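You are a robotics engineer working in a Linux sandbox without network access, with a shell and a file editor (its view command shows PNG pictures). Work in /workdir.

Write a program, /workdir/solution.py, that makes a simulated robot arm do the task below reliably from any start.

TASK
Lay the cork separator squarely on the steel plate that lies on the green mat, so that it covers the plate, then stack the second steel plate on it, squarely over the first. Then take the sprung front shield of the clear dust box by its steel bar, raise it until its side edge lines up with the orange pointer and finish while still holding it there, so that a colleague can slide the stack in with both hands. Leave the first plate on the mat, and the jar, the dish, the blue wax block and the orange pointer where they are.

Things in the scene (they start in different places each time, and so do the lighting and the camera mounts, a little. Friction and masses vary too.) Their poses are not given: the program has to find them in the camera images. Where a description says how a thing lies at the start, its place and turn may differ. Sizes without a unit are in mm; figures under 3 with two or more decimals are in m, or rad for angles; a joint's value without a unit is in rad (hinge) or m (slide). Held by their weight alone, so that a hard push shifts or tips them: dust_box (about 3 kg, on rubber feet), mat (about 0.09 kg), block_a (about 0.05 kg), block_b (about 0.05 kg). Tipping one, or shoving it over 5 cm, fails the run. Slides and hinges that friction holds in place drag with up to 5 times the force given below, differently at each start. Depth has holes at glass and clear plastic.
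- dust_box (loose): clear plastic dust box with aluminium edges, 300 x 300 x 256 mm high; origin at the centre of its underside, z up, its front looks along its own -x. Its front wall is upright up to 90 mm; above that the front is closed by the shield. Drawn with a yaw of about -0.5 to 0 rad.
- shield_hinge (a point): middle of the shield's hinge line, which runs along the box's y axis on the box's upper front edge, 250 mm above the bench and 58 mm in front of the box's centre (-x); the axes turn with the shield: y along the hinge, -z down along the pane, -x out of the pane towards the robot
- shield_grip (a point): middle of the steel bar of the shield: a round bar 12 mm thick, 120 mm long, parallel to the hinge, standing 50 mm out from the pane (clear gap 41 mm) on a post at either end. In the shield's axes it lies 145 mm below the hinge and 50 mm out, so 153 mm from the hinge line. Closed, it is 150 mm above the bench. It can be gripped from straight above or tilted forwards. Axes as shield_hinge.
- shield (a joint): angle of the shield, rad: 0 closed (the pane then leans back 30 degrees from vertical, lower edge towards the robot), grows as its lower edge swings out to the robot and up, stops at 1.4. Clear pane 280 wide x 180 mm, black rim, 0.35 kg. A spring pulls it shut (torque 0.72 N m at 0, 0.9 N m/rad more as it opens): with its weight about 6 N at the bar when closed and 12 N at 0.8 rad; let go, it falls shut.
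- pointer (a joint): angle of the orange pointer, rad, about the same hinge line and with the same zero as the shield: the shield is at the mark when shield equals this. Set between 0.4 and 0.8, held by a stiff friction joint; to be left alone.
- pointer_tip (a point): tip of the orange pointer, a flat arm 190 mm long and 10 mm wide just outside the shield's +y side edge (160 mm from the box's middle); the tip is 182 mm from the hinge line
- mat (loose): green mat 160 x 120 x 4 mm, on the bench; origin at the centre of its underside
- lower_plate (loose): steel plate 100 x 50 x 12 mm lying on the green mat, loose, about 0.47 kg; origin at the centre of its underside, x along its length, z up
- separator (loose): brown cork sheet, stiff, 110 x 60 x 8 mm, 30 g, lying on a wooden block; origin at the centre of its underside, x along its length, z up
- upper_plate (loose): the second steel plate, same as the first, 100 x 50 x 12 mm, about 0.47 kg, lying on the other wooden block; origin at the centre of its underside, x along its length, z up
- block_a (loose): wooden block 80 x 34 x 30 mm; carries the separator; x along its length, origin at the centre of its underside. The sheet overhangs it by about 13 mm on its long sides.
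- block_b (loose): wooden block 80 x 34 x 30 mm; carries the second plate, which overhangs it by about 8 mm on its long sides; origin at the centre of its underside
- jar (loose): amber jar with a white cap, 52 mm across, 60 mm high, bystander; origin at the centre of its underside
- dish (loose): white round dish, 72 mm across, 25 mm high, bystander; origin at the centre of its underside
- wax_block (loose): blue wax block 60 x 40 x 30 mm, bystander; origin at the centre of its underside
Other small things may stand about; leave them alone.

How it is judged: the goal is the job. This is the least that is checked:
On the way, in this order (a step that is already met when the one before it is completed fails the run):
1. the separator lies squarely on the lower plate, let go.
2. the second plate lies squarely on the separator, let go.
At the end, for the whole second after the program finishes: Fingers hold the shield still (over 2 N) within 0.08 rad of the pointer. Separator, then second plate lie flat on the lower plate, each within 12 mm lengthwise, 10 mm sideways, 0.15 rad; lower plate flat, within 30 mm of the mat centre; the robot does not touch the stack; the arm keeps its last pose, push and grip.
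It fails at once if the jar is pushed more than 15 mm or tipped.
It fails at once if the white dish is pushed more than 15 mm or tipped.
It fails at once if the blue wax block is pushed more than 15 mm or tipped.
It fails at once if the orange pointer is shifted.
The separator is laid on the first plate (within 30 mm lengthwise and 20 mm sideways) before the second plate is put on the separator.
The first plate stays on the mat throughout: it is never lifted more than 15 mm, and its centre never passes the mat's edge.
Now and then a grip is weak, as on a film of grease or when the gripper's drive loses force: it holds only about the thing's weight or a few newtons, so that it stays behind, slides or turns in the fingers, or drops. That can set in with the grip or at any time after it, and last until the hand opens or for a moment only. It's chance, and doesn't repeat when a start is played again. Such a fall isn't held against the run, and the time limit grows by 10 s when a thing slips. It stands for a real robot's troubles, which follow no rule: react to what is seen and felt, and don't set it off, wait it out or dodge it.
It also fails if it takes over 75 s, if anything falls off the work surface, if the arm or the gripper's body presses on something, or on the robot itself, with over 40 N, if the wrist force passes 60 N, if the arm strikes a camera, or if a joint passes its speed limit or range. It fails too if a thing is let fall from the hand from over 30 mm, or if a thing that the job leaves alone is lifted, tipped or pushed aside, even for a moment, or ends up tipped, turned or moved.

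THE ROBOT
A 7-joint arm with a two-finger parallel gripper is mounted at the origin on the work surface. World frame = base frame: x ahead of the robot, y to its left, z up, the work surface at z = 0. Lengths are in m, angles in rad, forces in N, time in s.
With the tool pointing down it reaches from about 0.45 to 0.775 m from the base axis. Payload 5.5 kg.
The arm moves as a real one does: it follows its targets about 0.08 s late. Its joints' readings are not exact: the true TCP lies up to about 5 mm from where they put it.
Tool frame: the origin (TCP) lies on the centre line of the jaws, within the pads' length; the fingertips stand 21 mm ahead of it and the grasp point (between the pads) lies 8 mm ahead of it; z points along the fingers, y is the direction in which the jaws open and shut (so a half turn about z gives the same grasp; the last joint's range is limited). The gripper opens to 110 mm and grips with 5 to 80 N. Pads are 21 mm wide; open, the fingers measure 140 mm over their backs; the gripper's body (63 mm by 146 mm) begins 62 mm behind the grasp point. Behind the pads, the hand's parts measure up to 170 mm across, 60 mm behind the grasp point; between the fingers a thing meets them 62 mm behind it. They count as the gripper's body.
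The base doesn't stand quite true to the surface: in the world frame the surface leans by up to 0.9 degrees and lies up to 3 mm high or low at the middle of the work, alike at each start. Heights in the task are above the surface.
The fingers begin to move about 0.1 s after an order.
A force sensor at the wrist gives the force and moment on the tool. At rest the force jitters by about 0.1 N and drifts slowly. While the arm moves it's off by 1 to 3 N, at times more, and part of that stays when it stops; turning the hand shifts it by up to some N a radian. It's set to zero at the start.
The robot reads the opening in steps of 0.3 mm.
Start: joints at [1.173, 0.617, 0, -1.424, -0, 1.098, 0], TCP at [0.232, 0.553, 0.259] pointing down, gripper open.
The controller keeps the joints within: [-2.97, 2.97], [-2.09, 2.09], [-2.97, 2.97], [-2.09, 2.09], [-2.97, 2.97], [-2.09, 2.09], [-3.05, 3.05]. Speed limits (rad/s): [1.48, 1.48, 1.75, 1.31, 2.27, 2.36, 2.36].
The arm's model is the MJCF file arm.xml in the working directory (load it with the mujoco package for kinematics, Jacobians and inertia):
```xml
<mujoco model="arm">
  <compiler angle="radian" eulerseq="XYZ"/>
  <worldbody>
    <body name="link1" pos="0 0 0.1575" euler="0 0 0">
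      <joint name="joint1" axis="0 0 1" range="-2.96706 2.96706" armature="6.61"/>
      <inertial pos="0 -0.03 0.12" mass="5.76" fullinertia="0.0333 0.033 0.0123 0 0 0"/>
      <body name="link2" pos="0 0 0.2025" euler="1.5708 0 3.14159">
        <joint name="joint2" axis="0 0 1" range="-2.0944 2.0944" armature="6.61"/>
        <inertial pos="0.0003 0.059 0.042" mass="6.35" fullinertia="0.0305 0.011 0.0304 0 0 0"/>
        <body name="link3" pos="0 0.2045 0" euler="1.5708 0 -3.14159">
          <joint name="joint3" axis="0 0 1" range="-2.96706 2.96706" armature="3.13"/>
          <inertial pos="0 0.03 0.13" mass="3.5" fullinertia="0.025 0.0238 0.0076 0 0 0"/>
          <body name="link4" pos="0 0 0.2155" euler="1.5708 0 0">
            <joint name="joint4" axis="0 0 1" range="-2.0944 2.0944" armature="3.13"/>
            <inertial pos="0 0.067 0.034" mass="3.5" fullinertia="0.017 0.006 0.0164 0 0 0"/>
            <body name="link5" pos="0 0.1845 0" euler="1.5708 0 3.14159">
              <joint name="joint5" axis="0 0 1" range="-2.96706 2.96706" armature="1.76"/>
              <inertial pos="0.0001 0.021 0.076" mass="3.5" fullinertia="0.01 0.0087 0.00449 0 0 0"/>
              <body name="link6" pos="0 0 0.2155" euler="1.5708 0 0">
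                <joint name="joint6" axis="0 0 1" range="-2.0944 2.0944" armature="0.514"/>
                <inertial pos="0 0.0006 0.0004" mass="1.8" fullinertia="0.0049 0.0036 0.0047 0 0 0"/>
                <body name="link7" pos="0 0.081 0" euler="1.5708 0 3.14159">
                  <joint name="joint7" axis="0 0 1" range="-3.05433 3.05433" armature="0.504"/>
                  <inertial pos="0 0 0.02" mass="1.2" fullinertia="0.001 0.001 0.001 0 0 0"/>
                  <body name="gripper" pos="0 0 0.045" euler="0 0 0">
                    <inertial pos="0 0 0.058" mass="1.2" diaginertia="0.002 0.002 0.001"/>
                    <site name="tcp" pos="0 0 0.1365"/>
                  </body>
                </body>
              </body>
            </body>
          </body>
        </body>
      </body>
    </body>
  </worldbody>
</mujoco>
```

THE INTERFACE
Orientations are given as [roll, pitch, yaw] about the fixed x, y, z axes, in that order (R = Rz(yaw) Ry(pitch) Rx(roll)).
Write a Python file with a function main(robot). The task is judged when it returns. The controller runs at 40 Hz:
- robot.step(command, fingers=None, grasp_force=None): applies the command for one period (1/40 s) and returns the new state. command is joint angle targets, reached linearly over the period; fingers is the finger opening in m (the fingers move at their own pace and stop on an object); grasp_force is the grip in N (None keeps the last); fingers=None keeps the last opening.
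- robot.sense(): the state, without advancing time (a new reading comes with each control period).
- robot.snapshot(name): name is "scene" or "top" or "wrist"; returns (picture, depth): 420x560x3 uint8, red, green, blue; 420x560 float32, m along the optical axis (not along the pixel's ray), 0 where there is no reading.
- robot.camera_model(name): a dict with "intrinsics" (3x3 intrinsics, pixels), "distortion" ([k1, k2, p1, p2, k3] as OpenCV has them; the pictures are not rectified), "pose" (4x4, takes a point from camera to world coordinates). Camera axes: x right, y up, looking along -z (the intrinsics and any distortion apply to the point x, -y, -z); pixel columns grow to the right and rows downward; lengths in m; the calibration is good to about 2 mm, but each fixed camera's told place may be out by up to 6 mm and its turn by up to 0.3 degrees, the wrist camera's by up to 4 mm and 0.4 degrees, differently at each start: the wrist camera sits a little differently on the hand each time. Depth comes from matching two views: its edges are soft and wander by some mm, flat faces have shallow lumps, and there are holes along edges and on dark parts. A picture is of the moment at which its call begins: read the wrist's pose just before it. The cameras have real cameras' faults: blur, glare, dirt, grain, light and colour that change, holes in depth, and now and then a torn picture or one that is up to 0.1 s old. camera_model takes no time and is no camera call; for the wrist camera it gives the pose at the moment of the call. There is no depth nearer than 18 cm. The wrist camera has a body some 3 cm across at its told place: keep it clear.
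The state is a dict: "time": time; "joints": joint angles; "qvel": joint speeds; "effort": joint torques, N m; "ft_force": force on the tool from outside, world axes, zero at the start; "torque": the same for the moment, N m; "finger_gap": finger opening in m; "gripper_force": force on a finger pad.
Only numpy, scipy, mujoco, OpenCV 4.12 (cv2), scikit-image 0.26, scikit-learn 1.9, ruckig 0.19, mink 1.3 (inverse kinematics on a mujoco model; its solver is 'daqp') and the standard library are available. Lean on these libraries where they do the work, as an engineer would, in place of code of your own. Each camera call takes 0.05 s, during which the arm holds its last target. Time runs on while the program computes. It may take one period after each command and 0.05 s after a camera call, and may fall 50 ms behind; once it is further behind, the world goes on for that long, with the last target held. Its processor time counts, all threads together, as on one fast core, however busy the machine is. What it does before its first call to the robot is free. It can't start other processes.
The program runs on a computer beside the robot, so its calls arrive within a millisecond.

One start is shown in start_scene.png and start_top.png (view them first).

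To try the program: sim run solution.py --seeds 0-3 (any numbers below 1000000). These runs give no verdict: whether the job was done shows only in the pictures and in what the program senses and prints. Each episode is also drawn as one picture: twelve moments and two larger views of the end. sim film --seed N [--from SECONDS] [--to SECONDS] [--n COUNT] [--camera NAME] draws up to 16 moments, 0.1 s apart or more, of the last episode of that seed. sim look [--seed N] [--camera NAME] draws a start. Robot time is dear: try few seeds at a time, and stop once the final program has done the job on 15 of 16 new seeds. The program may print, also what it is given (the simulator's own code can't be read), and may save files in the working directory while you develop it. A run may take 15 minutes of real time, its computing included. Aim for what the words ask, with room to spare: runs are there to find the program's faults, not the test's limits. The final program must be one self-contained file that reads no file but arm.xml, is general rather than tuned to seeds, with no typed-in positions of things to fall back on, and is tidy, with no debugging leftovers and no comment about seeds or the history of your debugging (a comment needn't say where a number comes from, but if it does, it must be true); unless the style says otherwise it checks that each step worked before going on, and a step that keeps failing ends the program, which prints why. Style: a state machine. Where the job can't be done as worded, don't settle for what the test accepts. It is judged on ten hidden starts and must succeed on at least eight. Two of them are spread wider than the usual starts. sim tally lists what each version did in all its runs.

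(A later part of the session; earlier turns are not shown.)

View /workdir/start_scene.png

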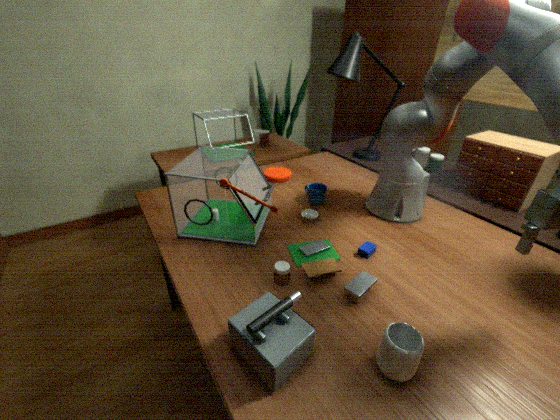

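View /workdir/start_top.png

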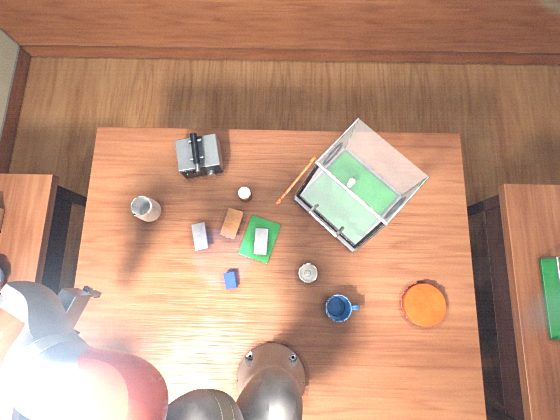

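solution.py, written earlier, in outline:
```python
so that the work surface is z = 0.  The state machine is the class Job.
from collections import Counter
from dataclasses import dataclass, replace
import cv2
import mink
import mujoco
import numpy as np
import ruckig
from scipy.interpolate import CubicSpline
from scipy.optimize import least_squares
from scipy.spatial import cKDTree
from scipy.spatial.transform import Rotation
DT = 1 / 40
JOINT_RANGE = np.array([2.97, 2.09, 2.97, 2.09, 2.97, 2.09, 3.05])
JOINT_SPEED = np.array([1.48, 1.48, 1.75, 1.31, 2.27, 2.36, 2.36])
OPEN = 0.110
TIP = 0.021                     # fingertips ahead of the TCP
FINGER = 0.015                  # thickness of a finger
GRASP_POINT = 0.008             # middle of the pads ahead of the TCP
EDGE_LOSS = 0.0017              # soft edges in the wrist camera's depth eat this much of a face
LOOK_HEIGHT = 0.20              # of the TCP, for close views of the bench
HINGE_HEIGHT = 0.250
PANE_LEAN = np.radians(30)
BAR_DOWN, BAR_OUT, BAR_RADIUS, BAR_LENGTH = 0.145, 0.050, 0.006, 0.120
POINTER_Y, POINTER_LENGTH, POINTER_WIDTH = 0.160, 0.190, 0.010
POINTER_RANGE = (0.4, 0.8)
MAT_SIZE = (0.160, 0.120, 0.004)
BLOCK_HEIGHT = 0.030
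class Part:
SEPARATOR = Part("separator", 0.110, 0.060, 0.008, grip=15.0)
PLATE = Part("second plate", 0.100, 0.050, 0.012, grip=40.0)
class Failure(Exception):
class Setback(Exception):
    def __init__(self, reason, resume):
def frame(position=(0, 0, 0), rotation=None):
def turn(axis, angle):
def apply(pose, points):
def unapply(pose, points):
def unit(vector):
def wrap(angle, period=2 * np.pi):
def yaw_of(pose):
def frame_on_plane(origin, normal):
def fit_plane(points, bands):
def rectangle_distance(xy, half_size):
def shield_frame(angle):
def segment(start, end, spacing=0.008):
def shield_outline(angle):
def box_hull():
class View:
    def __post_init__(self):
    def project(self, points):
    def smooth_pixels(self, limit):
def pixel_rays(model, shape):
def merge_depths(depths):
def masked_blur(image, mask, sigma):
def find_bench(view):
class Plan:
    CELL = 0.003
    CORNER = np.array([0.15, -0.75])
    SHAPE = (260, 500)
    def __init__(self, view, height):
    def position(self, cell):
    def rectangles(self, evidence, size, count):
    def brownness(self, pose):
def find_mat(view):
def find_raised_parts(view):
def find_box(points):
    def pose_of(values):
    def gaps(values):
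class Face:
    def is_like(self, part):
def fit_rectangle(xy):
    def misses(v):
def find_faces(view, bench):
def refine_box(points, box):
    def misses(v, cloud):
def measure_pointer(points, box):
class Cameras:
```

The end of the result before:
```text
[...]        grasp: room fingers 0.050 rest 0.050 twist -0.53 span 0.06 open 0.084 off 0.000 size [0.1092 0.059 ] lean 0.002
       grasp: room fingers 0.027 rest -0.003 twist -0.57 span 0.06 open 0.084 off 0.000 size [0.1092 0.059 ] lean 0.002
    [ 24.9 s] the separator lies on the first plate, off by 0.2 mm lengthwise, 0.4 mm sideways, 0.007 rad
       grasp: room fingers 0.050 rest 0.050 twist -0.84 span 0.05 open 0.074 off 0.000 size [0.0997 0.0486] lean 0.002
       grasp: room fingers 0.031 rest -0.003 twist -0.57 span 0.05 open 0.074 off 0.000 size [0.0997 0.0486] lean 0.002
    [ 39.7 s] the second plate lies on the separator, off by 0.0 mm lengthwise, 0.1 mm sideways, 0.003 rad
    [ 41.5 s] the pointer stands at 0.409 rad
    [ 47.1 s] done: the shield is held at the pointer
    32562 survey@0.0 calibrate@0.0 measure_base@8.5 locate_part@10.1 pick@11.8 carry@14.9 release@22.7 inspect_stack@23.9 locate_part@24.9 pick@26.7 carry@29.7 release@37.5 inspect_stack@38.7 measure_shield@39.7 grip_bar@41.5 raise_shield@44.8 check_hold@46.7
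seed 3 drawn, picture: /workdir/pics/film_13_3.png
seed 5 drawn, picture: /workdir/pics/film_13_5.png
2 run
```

```bash
cd /workdir; cat > dev/map.py <<'E'
import sys,pickle,numpy as np,cv2,mujoco
sys.path.insert(0,'.')
import solution as S
m=mujoco.MjModel.from_xml_path('arm.xml');d=mujoco.MjData(m)
out=[]
for key in sys.argv[1:]:
    o=pickle.load(open(f'data/r_{key}.pkl','rb'))
    img=np.zeros((700,900,3),np.uint8); px=lambda p:(int((.55-p[1])*1000),int((.95-p[0])*1000))
    P=o['obst'];P=P[np.argsort(P[:,2])]
    col=cv2.applyColorMap(np.clip(P[:,2]/.26*255,0,255).astype(np.uint8),cv2.COLORMAP_TURBO)[:,0]
    for p,c in zip(P,col): cv2.circle(img,px(p),2,tuple(map(int,c)),-1)
    for st,q,k in o['log'][::2]:
        d.qpos[:]=st['joints'];mujoco.mj_kinematics(m,d); T=np.linalg.inv(o['bench'])@S.frame(d.site_xpos[0],d.site_xmat[0].reshape(3,3))
        cv2.circle(img,px(T[:3,3]),1,(255,255,255) if st['gripper_force']>5 else (110,110,110),-1)
    for st,q,k in o['log']:
        if k.get('fingers')==0 or any(n=='release' and 0<st['time']-t<.03 for n,t in o['marks']):
            d.qpos[:]=st['joints'];mujoco.mj_kinematics(m,d); T=np.linalg.inv(o['bench'])@S.frame(d.site_xpos[0],d.site_xmat[0].reshape(3,3))
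            for mid,h,r,f in S.hand_shapes(.08):
                if r: cv2.circle(img,px(T[:3,3]),int(r*1000),(90,0,90),1)
                else: cv2.polylines(img,[np.array([px(S.apply(T,np.array([mid[0]+a*h[0],mid[1]+b*h[1],f]))) for a,b in((1,1),(1,-1),(-1,-1),(-1,1))])],True,(255,0,255),1)
    w=[v for v in o['views'] if v[0]=='wrist'][-1]
    z=cv2.applyColorMap(np.clip((w[3]-.17)/.05*255,0,255).astype(np.uint8),cv2.COLORMAP_TURBO);z[w[3]==0]=0
    out.append(np.hstack([img,cv2.resize(np.vstack([w[2][...,::-1],z]),(466,700))]))
cv2.imwrite('pics/a.png',np.vstack(out))
E
python dev/map.py 32562 34016
```

View /workdir/pics/a.png

View /workdir/pics/film_13_5.png

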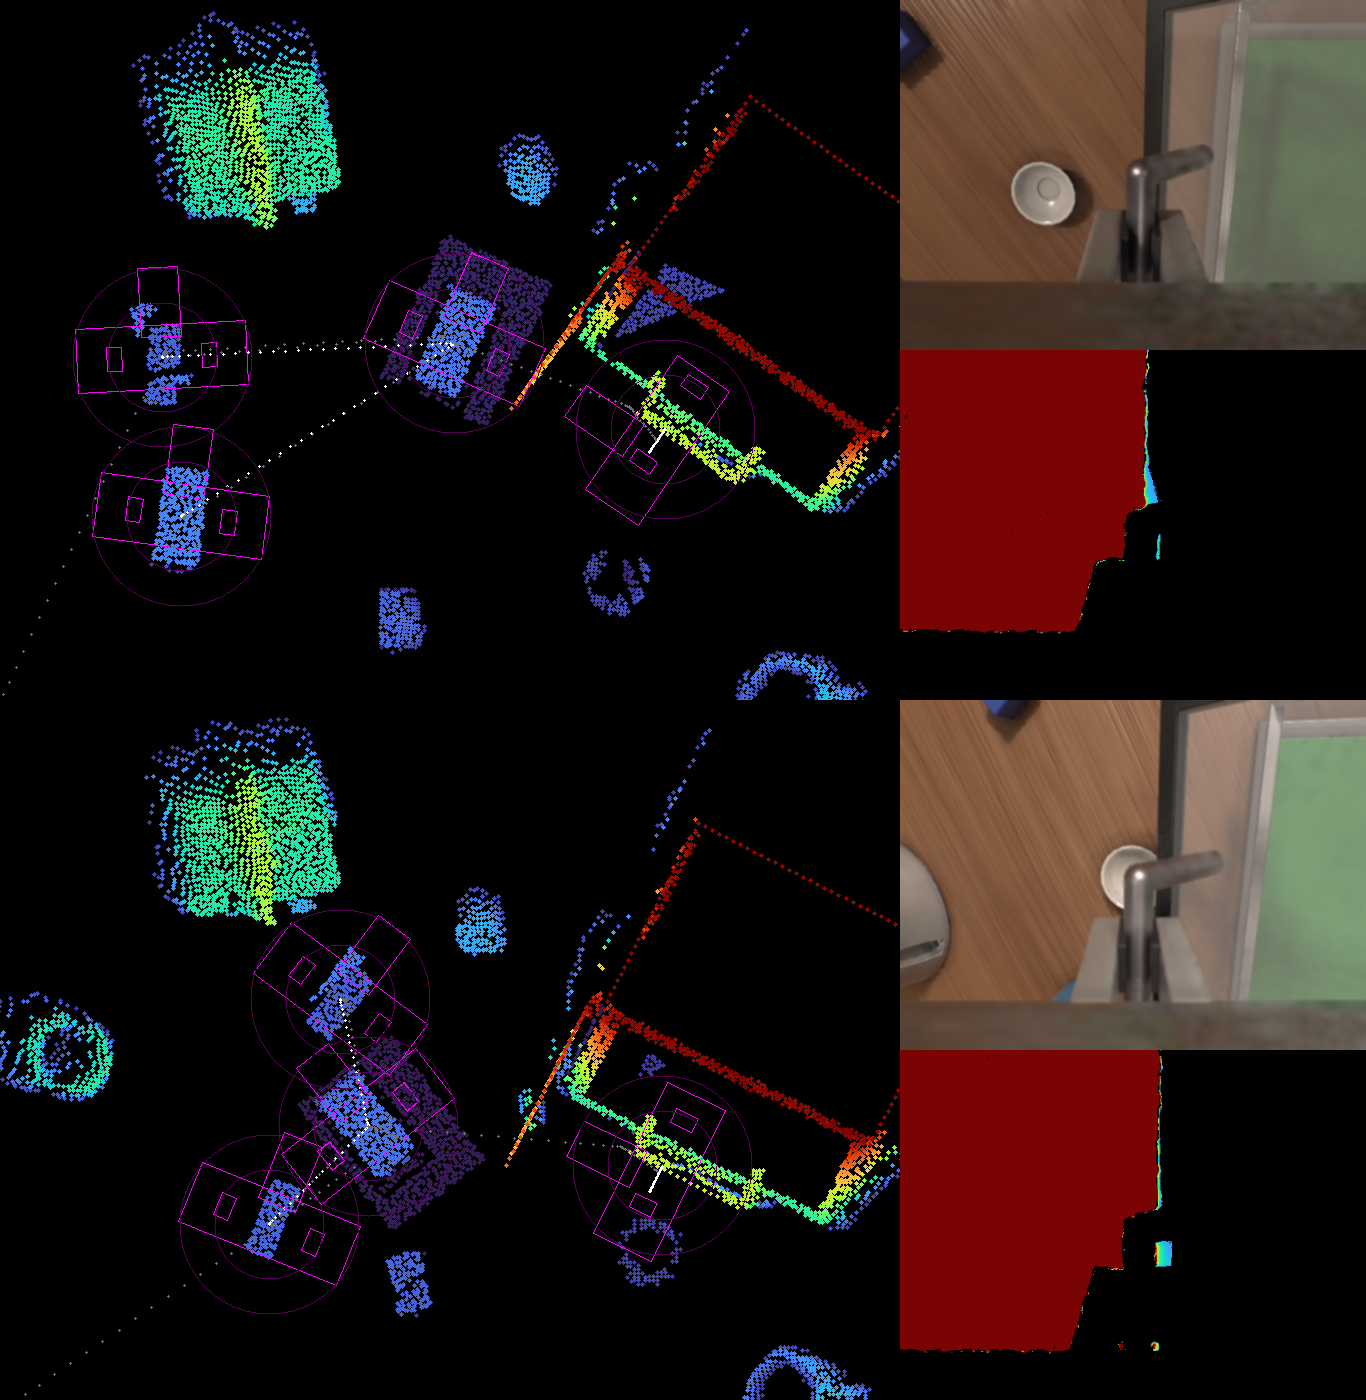

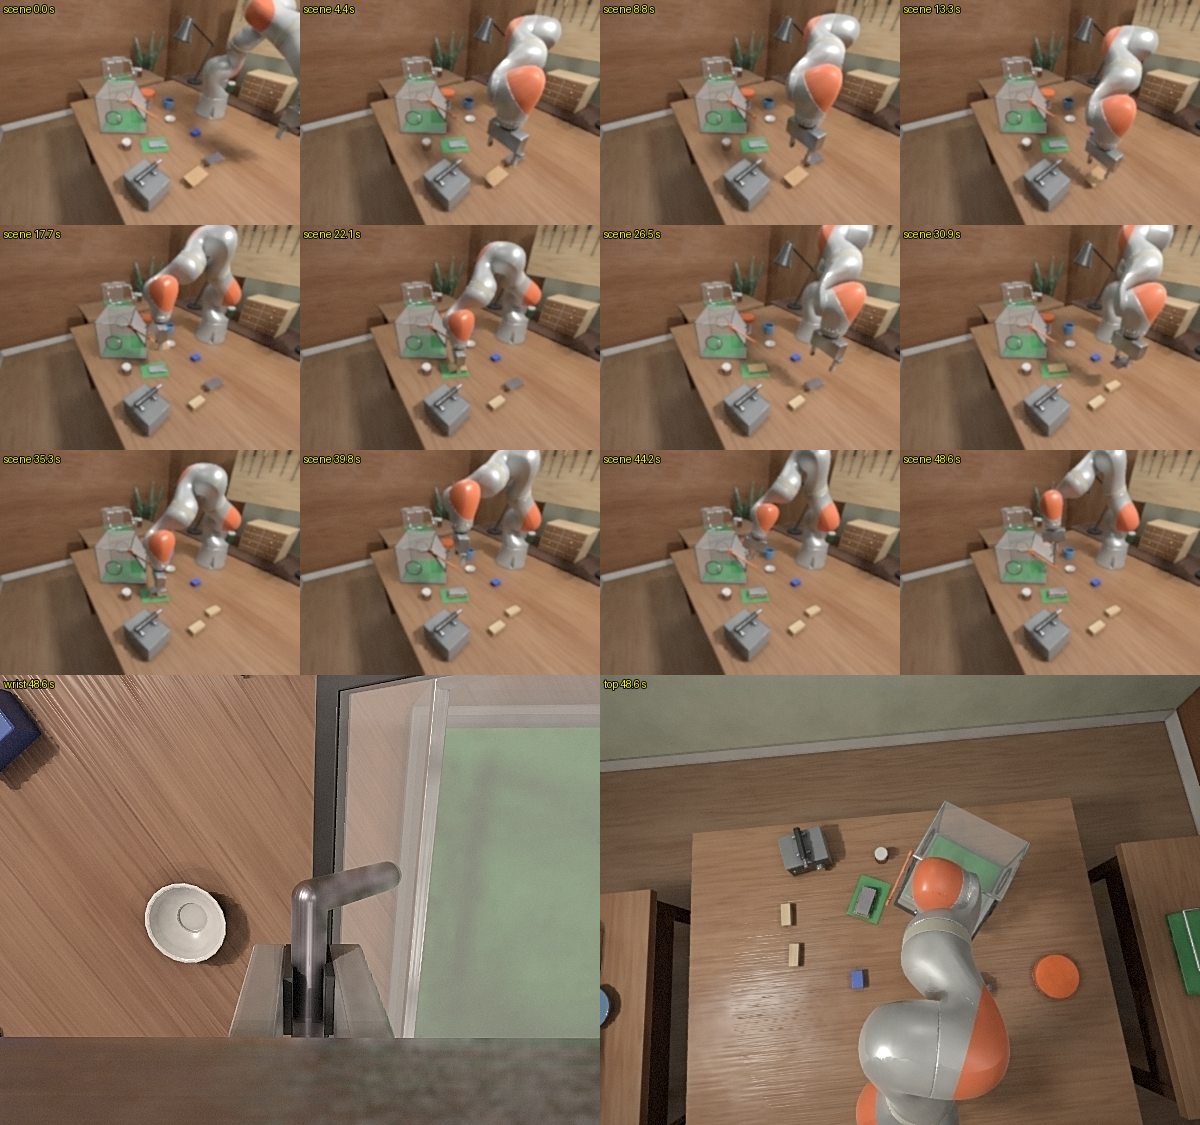

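```bash
cd /workdir; cat > dev/rim.py <<'E'
import sys,pickle,numpy as np,cv2
sys.path.insert(0,'.')
import solution as S
np.set_printoptions(precision=4,suppress=True)
c=pickle.load(open('data/c0.pkl','rb'))['wrist'][0]
for key in sys.argv[1:]:
    o=pickle.load(open(f'data/r_{key}.pkl','rb'))
    n,t,p,d,K,cam=[v for v in o['views'] if v[0]=='wrist'][-1]
    v=S.View(p,d,S.pixel_rays(c,d.shape),K,cam)
    L=S.unapply(o['box']@S.shield_frame(o['pointer']),v.points[v.smooth_pixels(.004)])
    L=L[(abs(L[:,0])<.03)&(L[:,2]<-.15)&(L[:,2]>-.2)]
    print(key,len(L),np.percentile(L,[5,25,50,75,95],axis=0).T if len(L) else '', o['grip'][:3,2])
E
python dev/rim.py 32562 34016
cat > dev/sv.py <<'E'
import sys,pickle,numpy as np
sys.path.insert(0,'/workdir')
import solution as S
def main(robot):
    np.set_printoptions(precision=3,suppress=True)
    j=S.Job(robot); ov=j.cameras.view; vs=[]
    j.cameras.view=lambda *a:(vs.append(ov(*a)),vs[-1])[1]
    key=int(abs(robot.camera_model('top')['pose'][0,3])*1e5)
    try:
        j.survey()
        d=lambda p:np.array([*p[:2,3],S.yaw_of(p)])
        print(key,'box',d(j.box),'mat',d(j.mats[0]),len(j.mats),'in box',S.unapply(j.box,j.mats[0][:3,3])[:2],'sep',d(j.hints[S.SEPARATOR][0]),'pl',d(j.hints[S.PLATE][0]))
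    except S.Setback as e: print(key,e)
    v=vs[0]; pickle.dump((v.picture.astype(np.uint8),v.depth,v.intrinsics,v.camera),open(f'/workdir/data/s_{key}.pkl','wb'))
E
sim run dev/sv.py --seeds 10-33 | grep -v peaks | grep -v printed | paste - - | cut -c1-220; sim film --seed 5 --from 20 --to 24 --n 4 --camera top
```

```text
32562 407 [[-0.005  -0.004  -0.0036 -0.0033  0.0031]
 [ 0.0299  0.0564  0.0609  0.0668  0.0935]
 [-0.1875 -0.1799 -0.1781 -0.1755 -0.171 ]] [ 0.7336  0.     -0.6796]
34016 471 [[-0.0042 -0.0037 -0.0033 -0.0027  0.0038]
 [ 0.0217  0.0249  0.0291  0.0334  0.0869]
 [-0.1909 -0.1794 -0.1762 -0.1734 -0.172 ]] [ 0.6238  0.     -0.7816]
seed 10: ran (1.77 s, 0.33 s of it while the program computed)	    35252 box [ 0.7   -0.29  -0.674] mat [ 0.435  0.174 -0.175] 1 in box [-0.497  0.197] sep [ 0.651  0.159 -0.698] pl [0.513 0.405 0.175]
seed 11: ran (1.79 s, 0.34 s of it while the program computed)	    32267 the mat is not seen
seed 12: ran (1.81 s, 0.36 s of it while the program computed)	    33526 box [ 0.59  -0.335 -0.638] mat [0.492 0.159 0.524] 1 in box [-0.373  0.339] sep [0.567 0.36  0.698] pl [0.42  0.333 0.524]
seed 13: ran (1.77 s, 0.33 s of it while the program computed)	    34999 box [ 0.619 -0.229 -0.628] mat [0.441 0.063 0.175] 1 in box [-0.315  0.131] sep [0.558 0.297 0.175] pl [0.555 0.186 0.   ]
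seed 14: ran (1.78 s, 0.33 s of it while the program computed)	    34684 box [ 0.64  -0.293 -0.308] mat [ 0.63   0.051 -0.175] 1 in box [-0.114  0.325] sep [ 0.507  0.24  -0.524] pl [ 0.444  0.162 -0.524]
seed 15: ran (1.78 s, 0.33 s of it while the program computed)	    32312 box [ 0.684 -0.12  -0.729] mat [ 0.423  0.066 -0.175] 1 in box [-0.318 -0.035] sep [ 0.531  0.219 -0.175] pl [ 0.357  0.291 -0.175]
seed 16: ran (1.77 s, 0.33 s of it while the program computed)	    32660 box [ 0.639 -0.325 -0.582] mat [ 0.51  -0.024 -0.698] 1 in box [-0.273  0.181] sep [0.57  0.348 0.   ] pl [0.522 0.189 0.   ]
seed 17: ran (1.76 s, 0.31 s of it while the program computed)	    35368 box [ 0.585 -0.352 -0.561] mat [0.588 0.057 0.175] 1 in box [-0.215  0.348] sep [0.627 0.297 0.   ] pl [0.411 0.264 0.   ]
seed 18: ran (1.77 s, 0.32 s of it while the program computed)	    33635 box [ 0.619 -0.205 -0.722] mat [ 0.486  0.051 -0.175] 1 in box [-0.269  0.105] sep [0.51  0.189 0.175] pl [0.396 0.402 0.349]
seed 19: ran (1.79 s, 0.34 s of it while the program computed)	    34926 box [ 0.574 -0.203 -0.731] mat [ 0.534  0.141 -0.349] 1 in box [-0.26  0.23] sep [0.513 0.273 0.   ] pl [0.498 0.399 0.349]
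seed 20: ran (1.8 s, 0.35 s of it while the program computed)	    34808 box [ 0.628 -0.312 -0.51 ] mat [ 0.468 -0.066 -0.524] 1 in box [-0.26   0.137] sep [ 0.549  0.141 -0.175] pl [ 0.384  0.255 -0.349]
seed 21: ran (1.78 s, 0.33 s of it while the program computed)	    34750 box [ 0.672 -0.222 -0.709] mat [ 0.582  0.024 -0.175] 1 in box [-0.228  0.128] sep [0.63  0.258 0.   ] pl [0.411 0.387 0.175]
seed 22: ran (1.78 s, 0.33 s of it while the program computed)	    32014 box [ 0.595 -0.376 -0.43 ] mat [0.663 0.087 0.   ] 1 in box [-0.132  0.449] sep [0.48  0.3   0.349] pl [0.63  0.297 0.175]
seed 23: ran (1.79 s, 0.34 s of it while the program computed)	    33846 box [ 0.627 -0.287 -0.697] mat [0.567 0.06  0.349] 1 in box [-0.269  0.228] sep [ 0.609  0.231 -0.175] pl [ 0.372  0.273 -0.349]
seed 24: ran (1.77 s, 0.33 s of it while the program computed)	    33769 box [ 0.57  -0.37  -0.494] mat [0.588 0.015 0.175] 1 in box [-0.167  0.347] sep [ 0.564  0.171 -0.698] pl [0.483 0.372 0.349]
seed 25: ran (1.75 s, 0.3 s of it while the program computed)	    32326 box [ 0.593 -0.325 -0.588] mat [ 0.552 -0.003 -0.524] 1 in box [-0.212  0.245] sep [ 0.561  0.243 -0.175] pl [0.528 0.366 0.   ]
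seed 26: ran (1.79 s, 0.34 s of it while the program computed)	    35224 box [ 0.595 -0.19  -0.407] mat [0.453 0.081 0.349] 1 in box [-0.237  0.192] sep [ 0.624  0.339 -0.349] pl [0.375 0.207 0.   ]
seed 27: ran (1.78 s, 0.33 s of it while the program computed)	    32664 box [ 0.679 -0.19  -0.614] mat [0.45  0.057 0.349] 1 in box [-0.329  0.07 ] sep [ 0.525  0.195 -0.349] pl [0.435 0.297 0.   ]
seed 28: ran (1.75 s, 0.3 s of it while the program computed)	    34742 box [ 0.625 -0.315 -0.745] mat [0.582 0.165 0.349] 1 in box [-0.357  0.324] sep [0.504 0.327 0.349] pl [0.438 0.414 0.175]
seed 29: ran (1.76 s, 0.31 s of it while the program computed)	    35160 box [ 0.563 -0.371 -0.623] mat [ 0.468  0.024 -0.349] 1 in box [-0.307  0.265] sep [0.447 0.204 0.524] pl [0.615 0.153 0.524]
seed 30: ran (1.77 s, 0.32 s of it while the program computed)	    32918 box [ 0.592 -0.297 -0.443] mat [ 0.654  0.054 -0.175] 1 in box [-0.095  0.344] sep [ 0.588  0.255 -0.349] pl [ 0.429  0.177 -0.175]
seed 31: ran (1.82 s, 0.37 s of it while the program computed)	    32744 box [ 0.681 -0.255 -0.513] mat [0.447 0.084 0.175] 1 in box [-0.371  0.181] sep [0.414 0.204 0.   ] pl [0.609 0.273 0.175]
seed 32: ran (1.77 s, 0.33 s of it while the program computed)	    34131 box [ 0.579 -0.364 -0.593] mat [0.48  0.015 0.349] 1 in box [-0.294  0.259] sep [0.414 0.39  0.175] pl [0.546 0.219 0.349]
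seed 33: ran (1.75 s, 0.3 s of it while the program computed)	    34648 box [ 0.662 -0.247 -0.625] mat [ 0.561  0.069 -0.349] 1 in box [-0.267  0.197] sep [0.507 0.234 0.   ] pl [0.567 0.354 0.175]
24 run	
picture: /workdir/pics/part_0_5.png
```

```bash
cd /workdir; python - <<'E'
import pickle,cv2,numpy as np,glob
t=[]
for f in sorted(glob.glob('data/s_*')):
    p=pickle.load(open(f,'rb'))[0][70:320,110:440,::-1].copy(); cv2.putText(p,f[7:12],(2,14),0,.5,(0,255,255),1); t.append(p)
cv2.imwrite('pics/a.png',np.vstack([np.hstack(t[i:i+6]) for i in range(0,24,6)]))
o=pickle.load(open('data/c1_33314.pkl','rb'))
E
sim film --seed 5 --from 20.5 --to 23.5 --n 4 --camera scene
```

View /workdir/pics/a.png

View /workdir/pics/part_0_5.png

```text
picture: /workdir/pics/part_1_5.png
```

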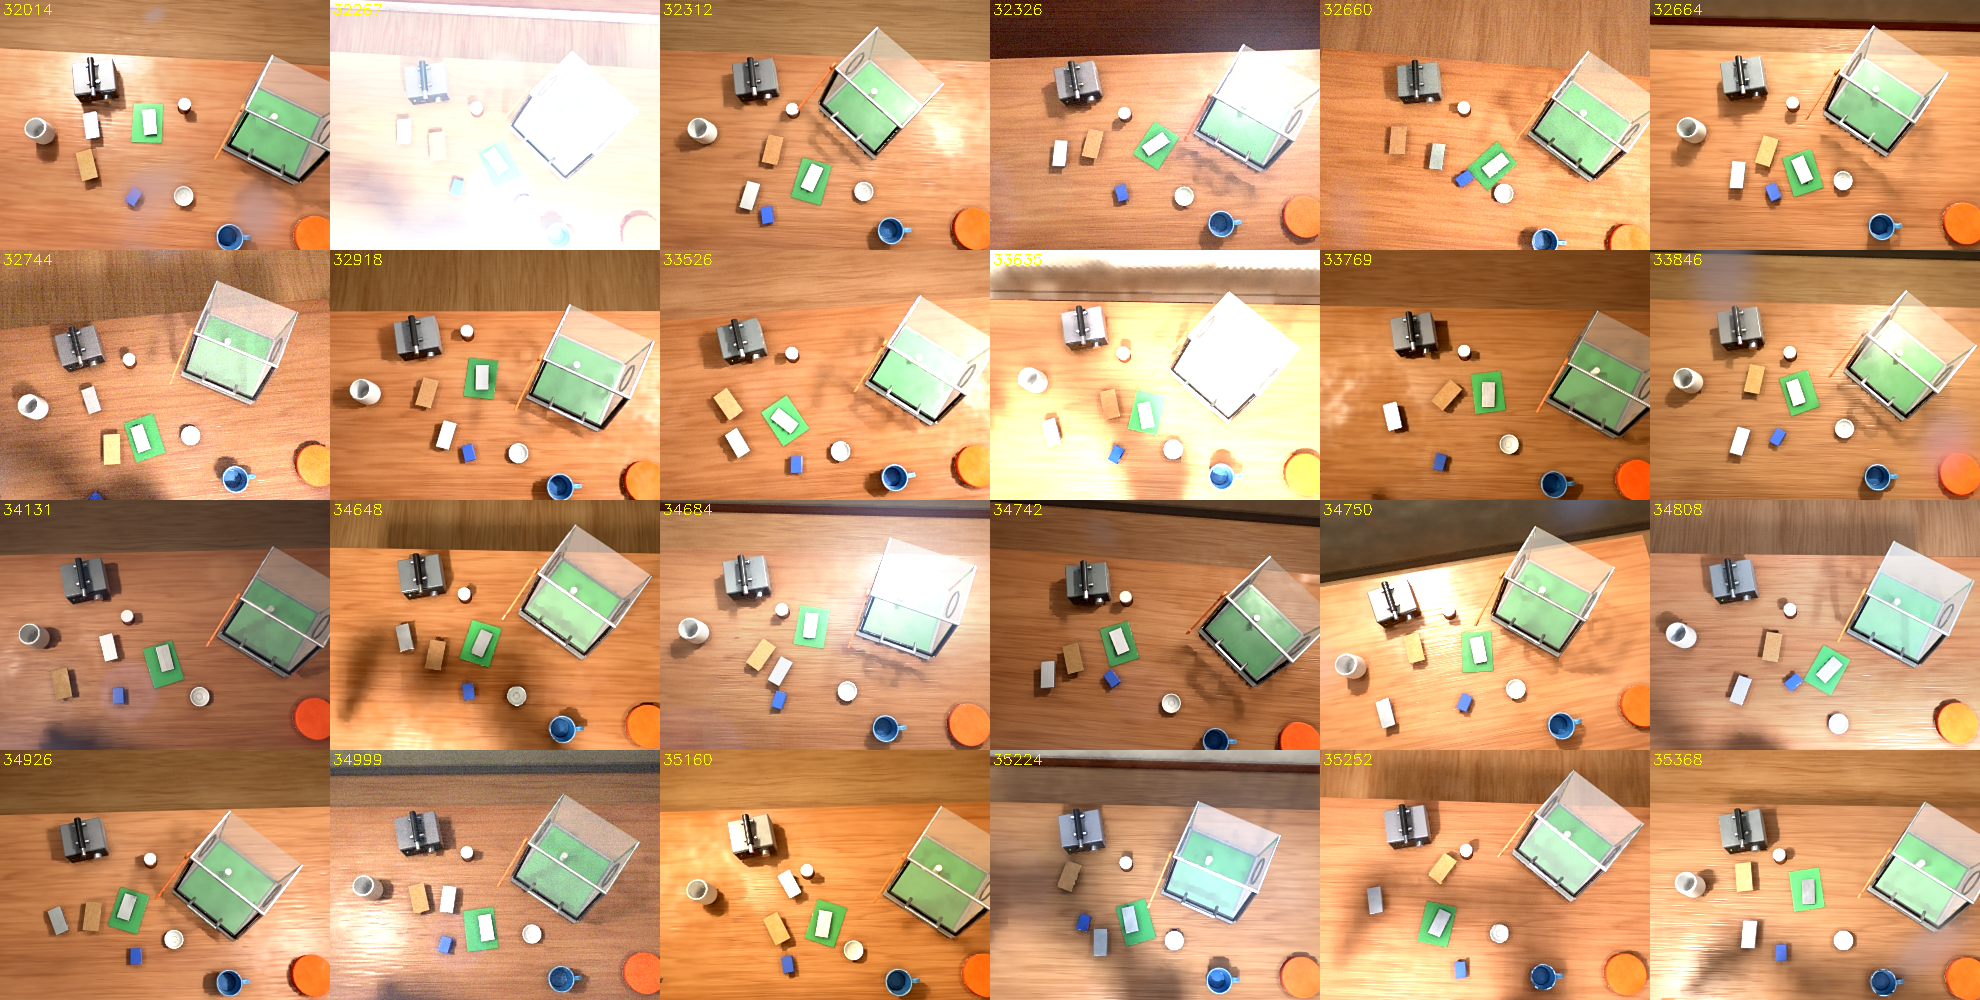

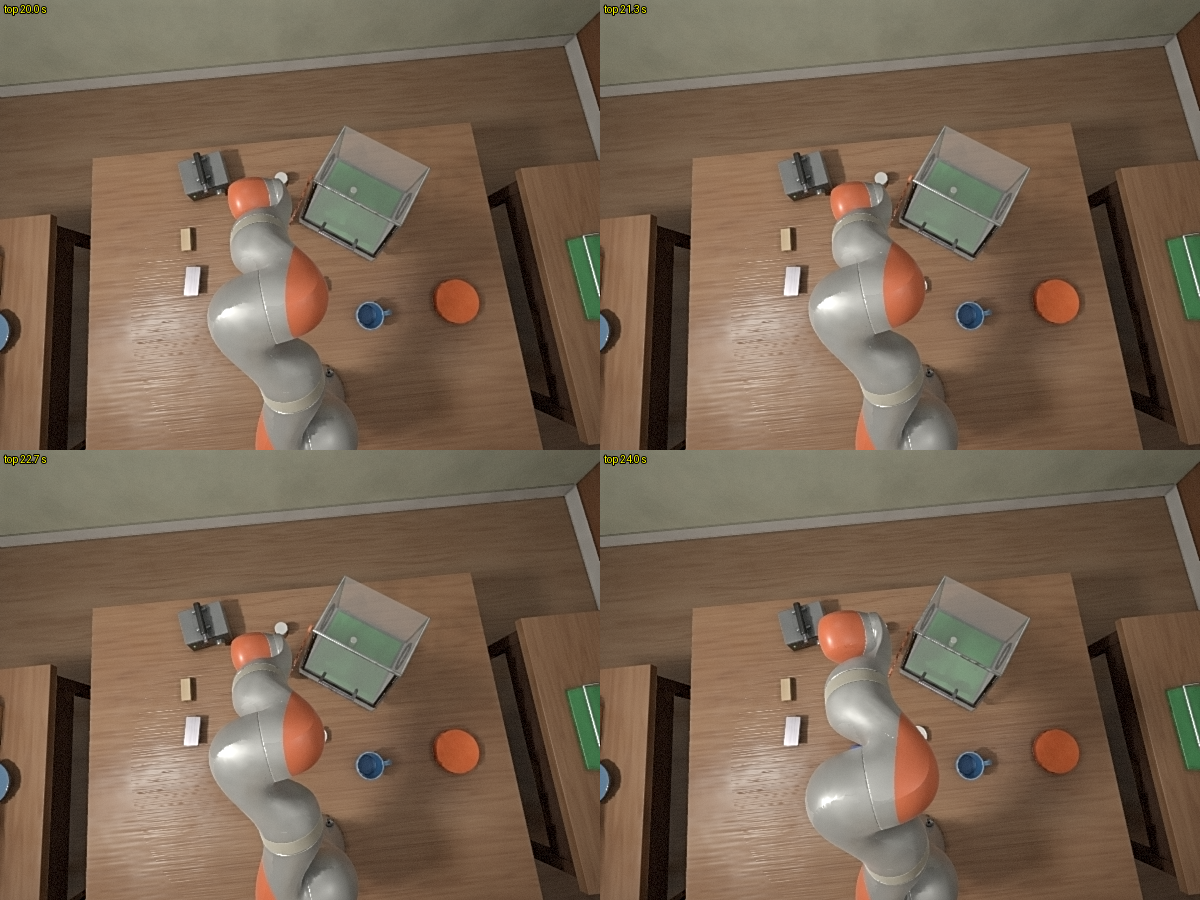

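```bash
cd /workdir; python - <<'E'
import pickle,cv2,numpy as np,glob,sys
sys.path.insert(0,'.')
import solution as S,mujoco
m=mujoco.MjModel.from_xml_path('arm.xml');d=mujoco.MjData(m)
# hand and wrist outline from the fixed cameras at the start pose, in the tool frame
img=np.zeros((500,1200,3),np.uint8)
for f in sorted(glob.glob('data/c1_*')):
  o=pickle.load(open(f,'rb'))
  for k in('scene0','top0'):
    mod,(im,dp),s=o[k]; v=S.View(im,dp,S.pixel_rays(mod,dp.shape),mod['intrinsics'],mod['pose'])
    d.qpos[:]=s['joints'];mujoco.mj_kinematics(m,d);T=S.frame(d.site_xpos[0],d.site_xmat[0].reshape(3,3))
    L=S.unapply(T,v.points[v.smooth_pixels(.03)]);L=L[(abs(L[:,:2]).max(1)<.14)&(L[:,2]<.04)&(L[:,2]>-.4)]
    for p in L*1000:
        c=(0,255,255) if k=='top0' else (255,255,0)
        img[int(430+p[2]),int(200+p[1])]=c;img[int(430+p[2]),int(600+p[0])]=c
        if -130<p[2]<-50: img[int(250+p[0]),int(1000+p[1])]=c
for x in(-85,-73,73,85): cv2.line(img,(200+x,290),(200+x,378),(0,0,255),1)
for z in(-52,-136,-181,-262): cv2.line(img,(0,430+z),(40,430+z),(255,255,255),1)
cv2.imwrite('pics/b.png',cv2.resize(img,None,fx=1.6,fy=1.6,interpolation=0))
E
```

View /workdir/pics/b.png

View /workdir/pics/part_1_5.png

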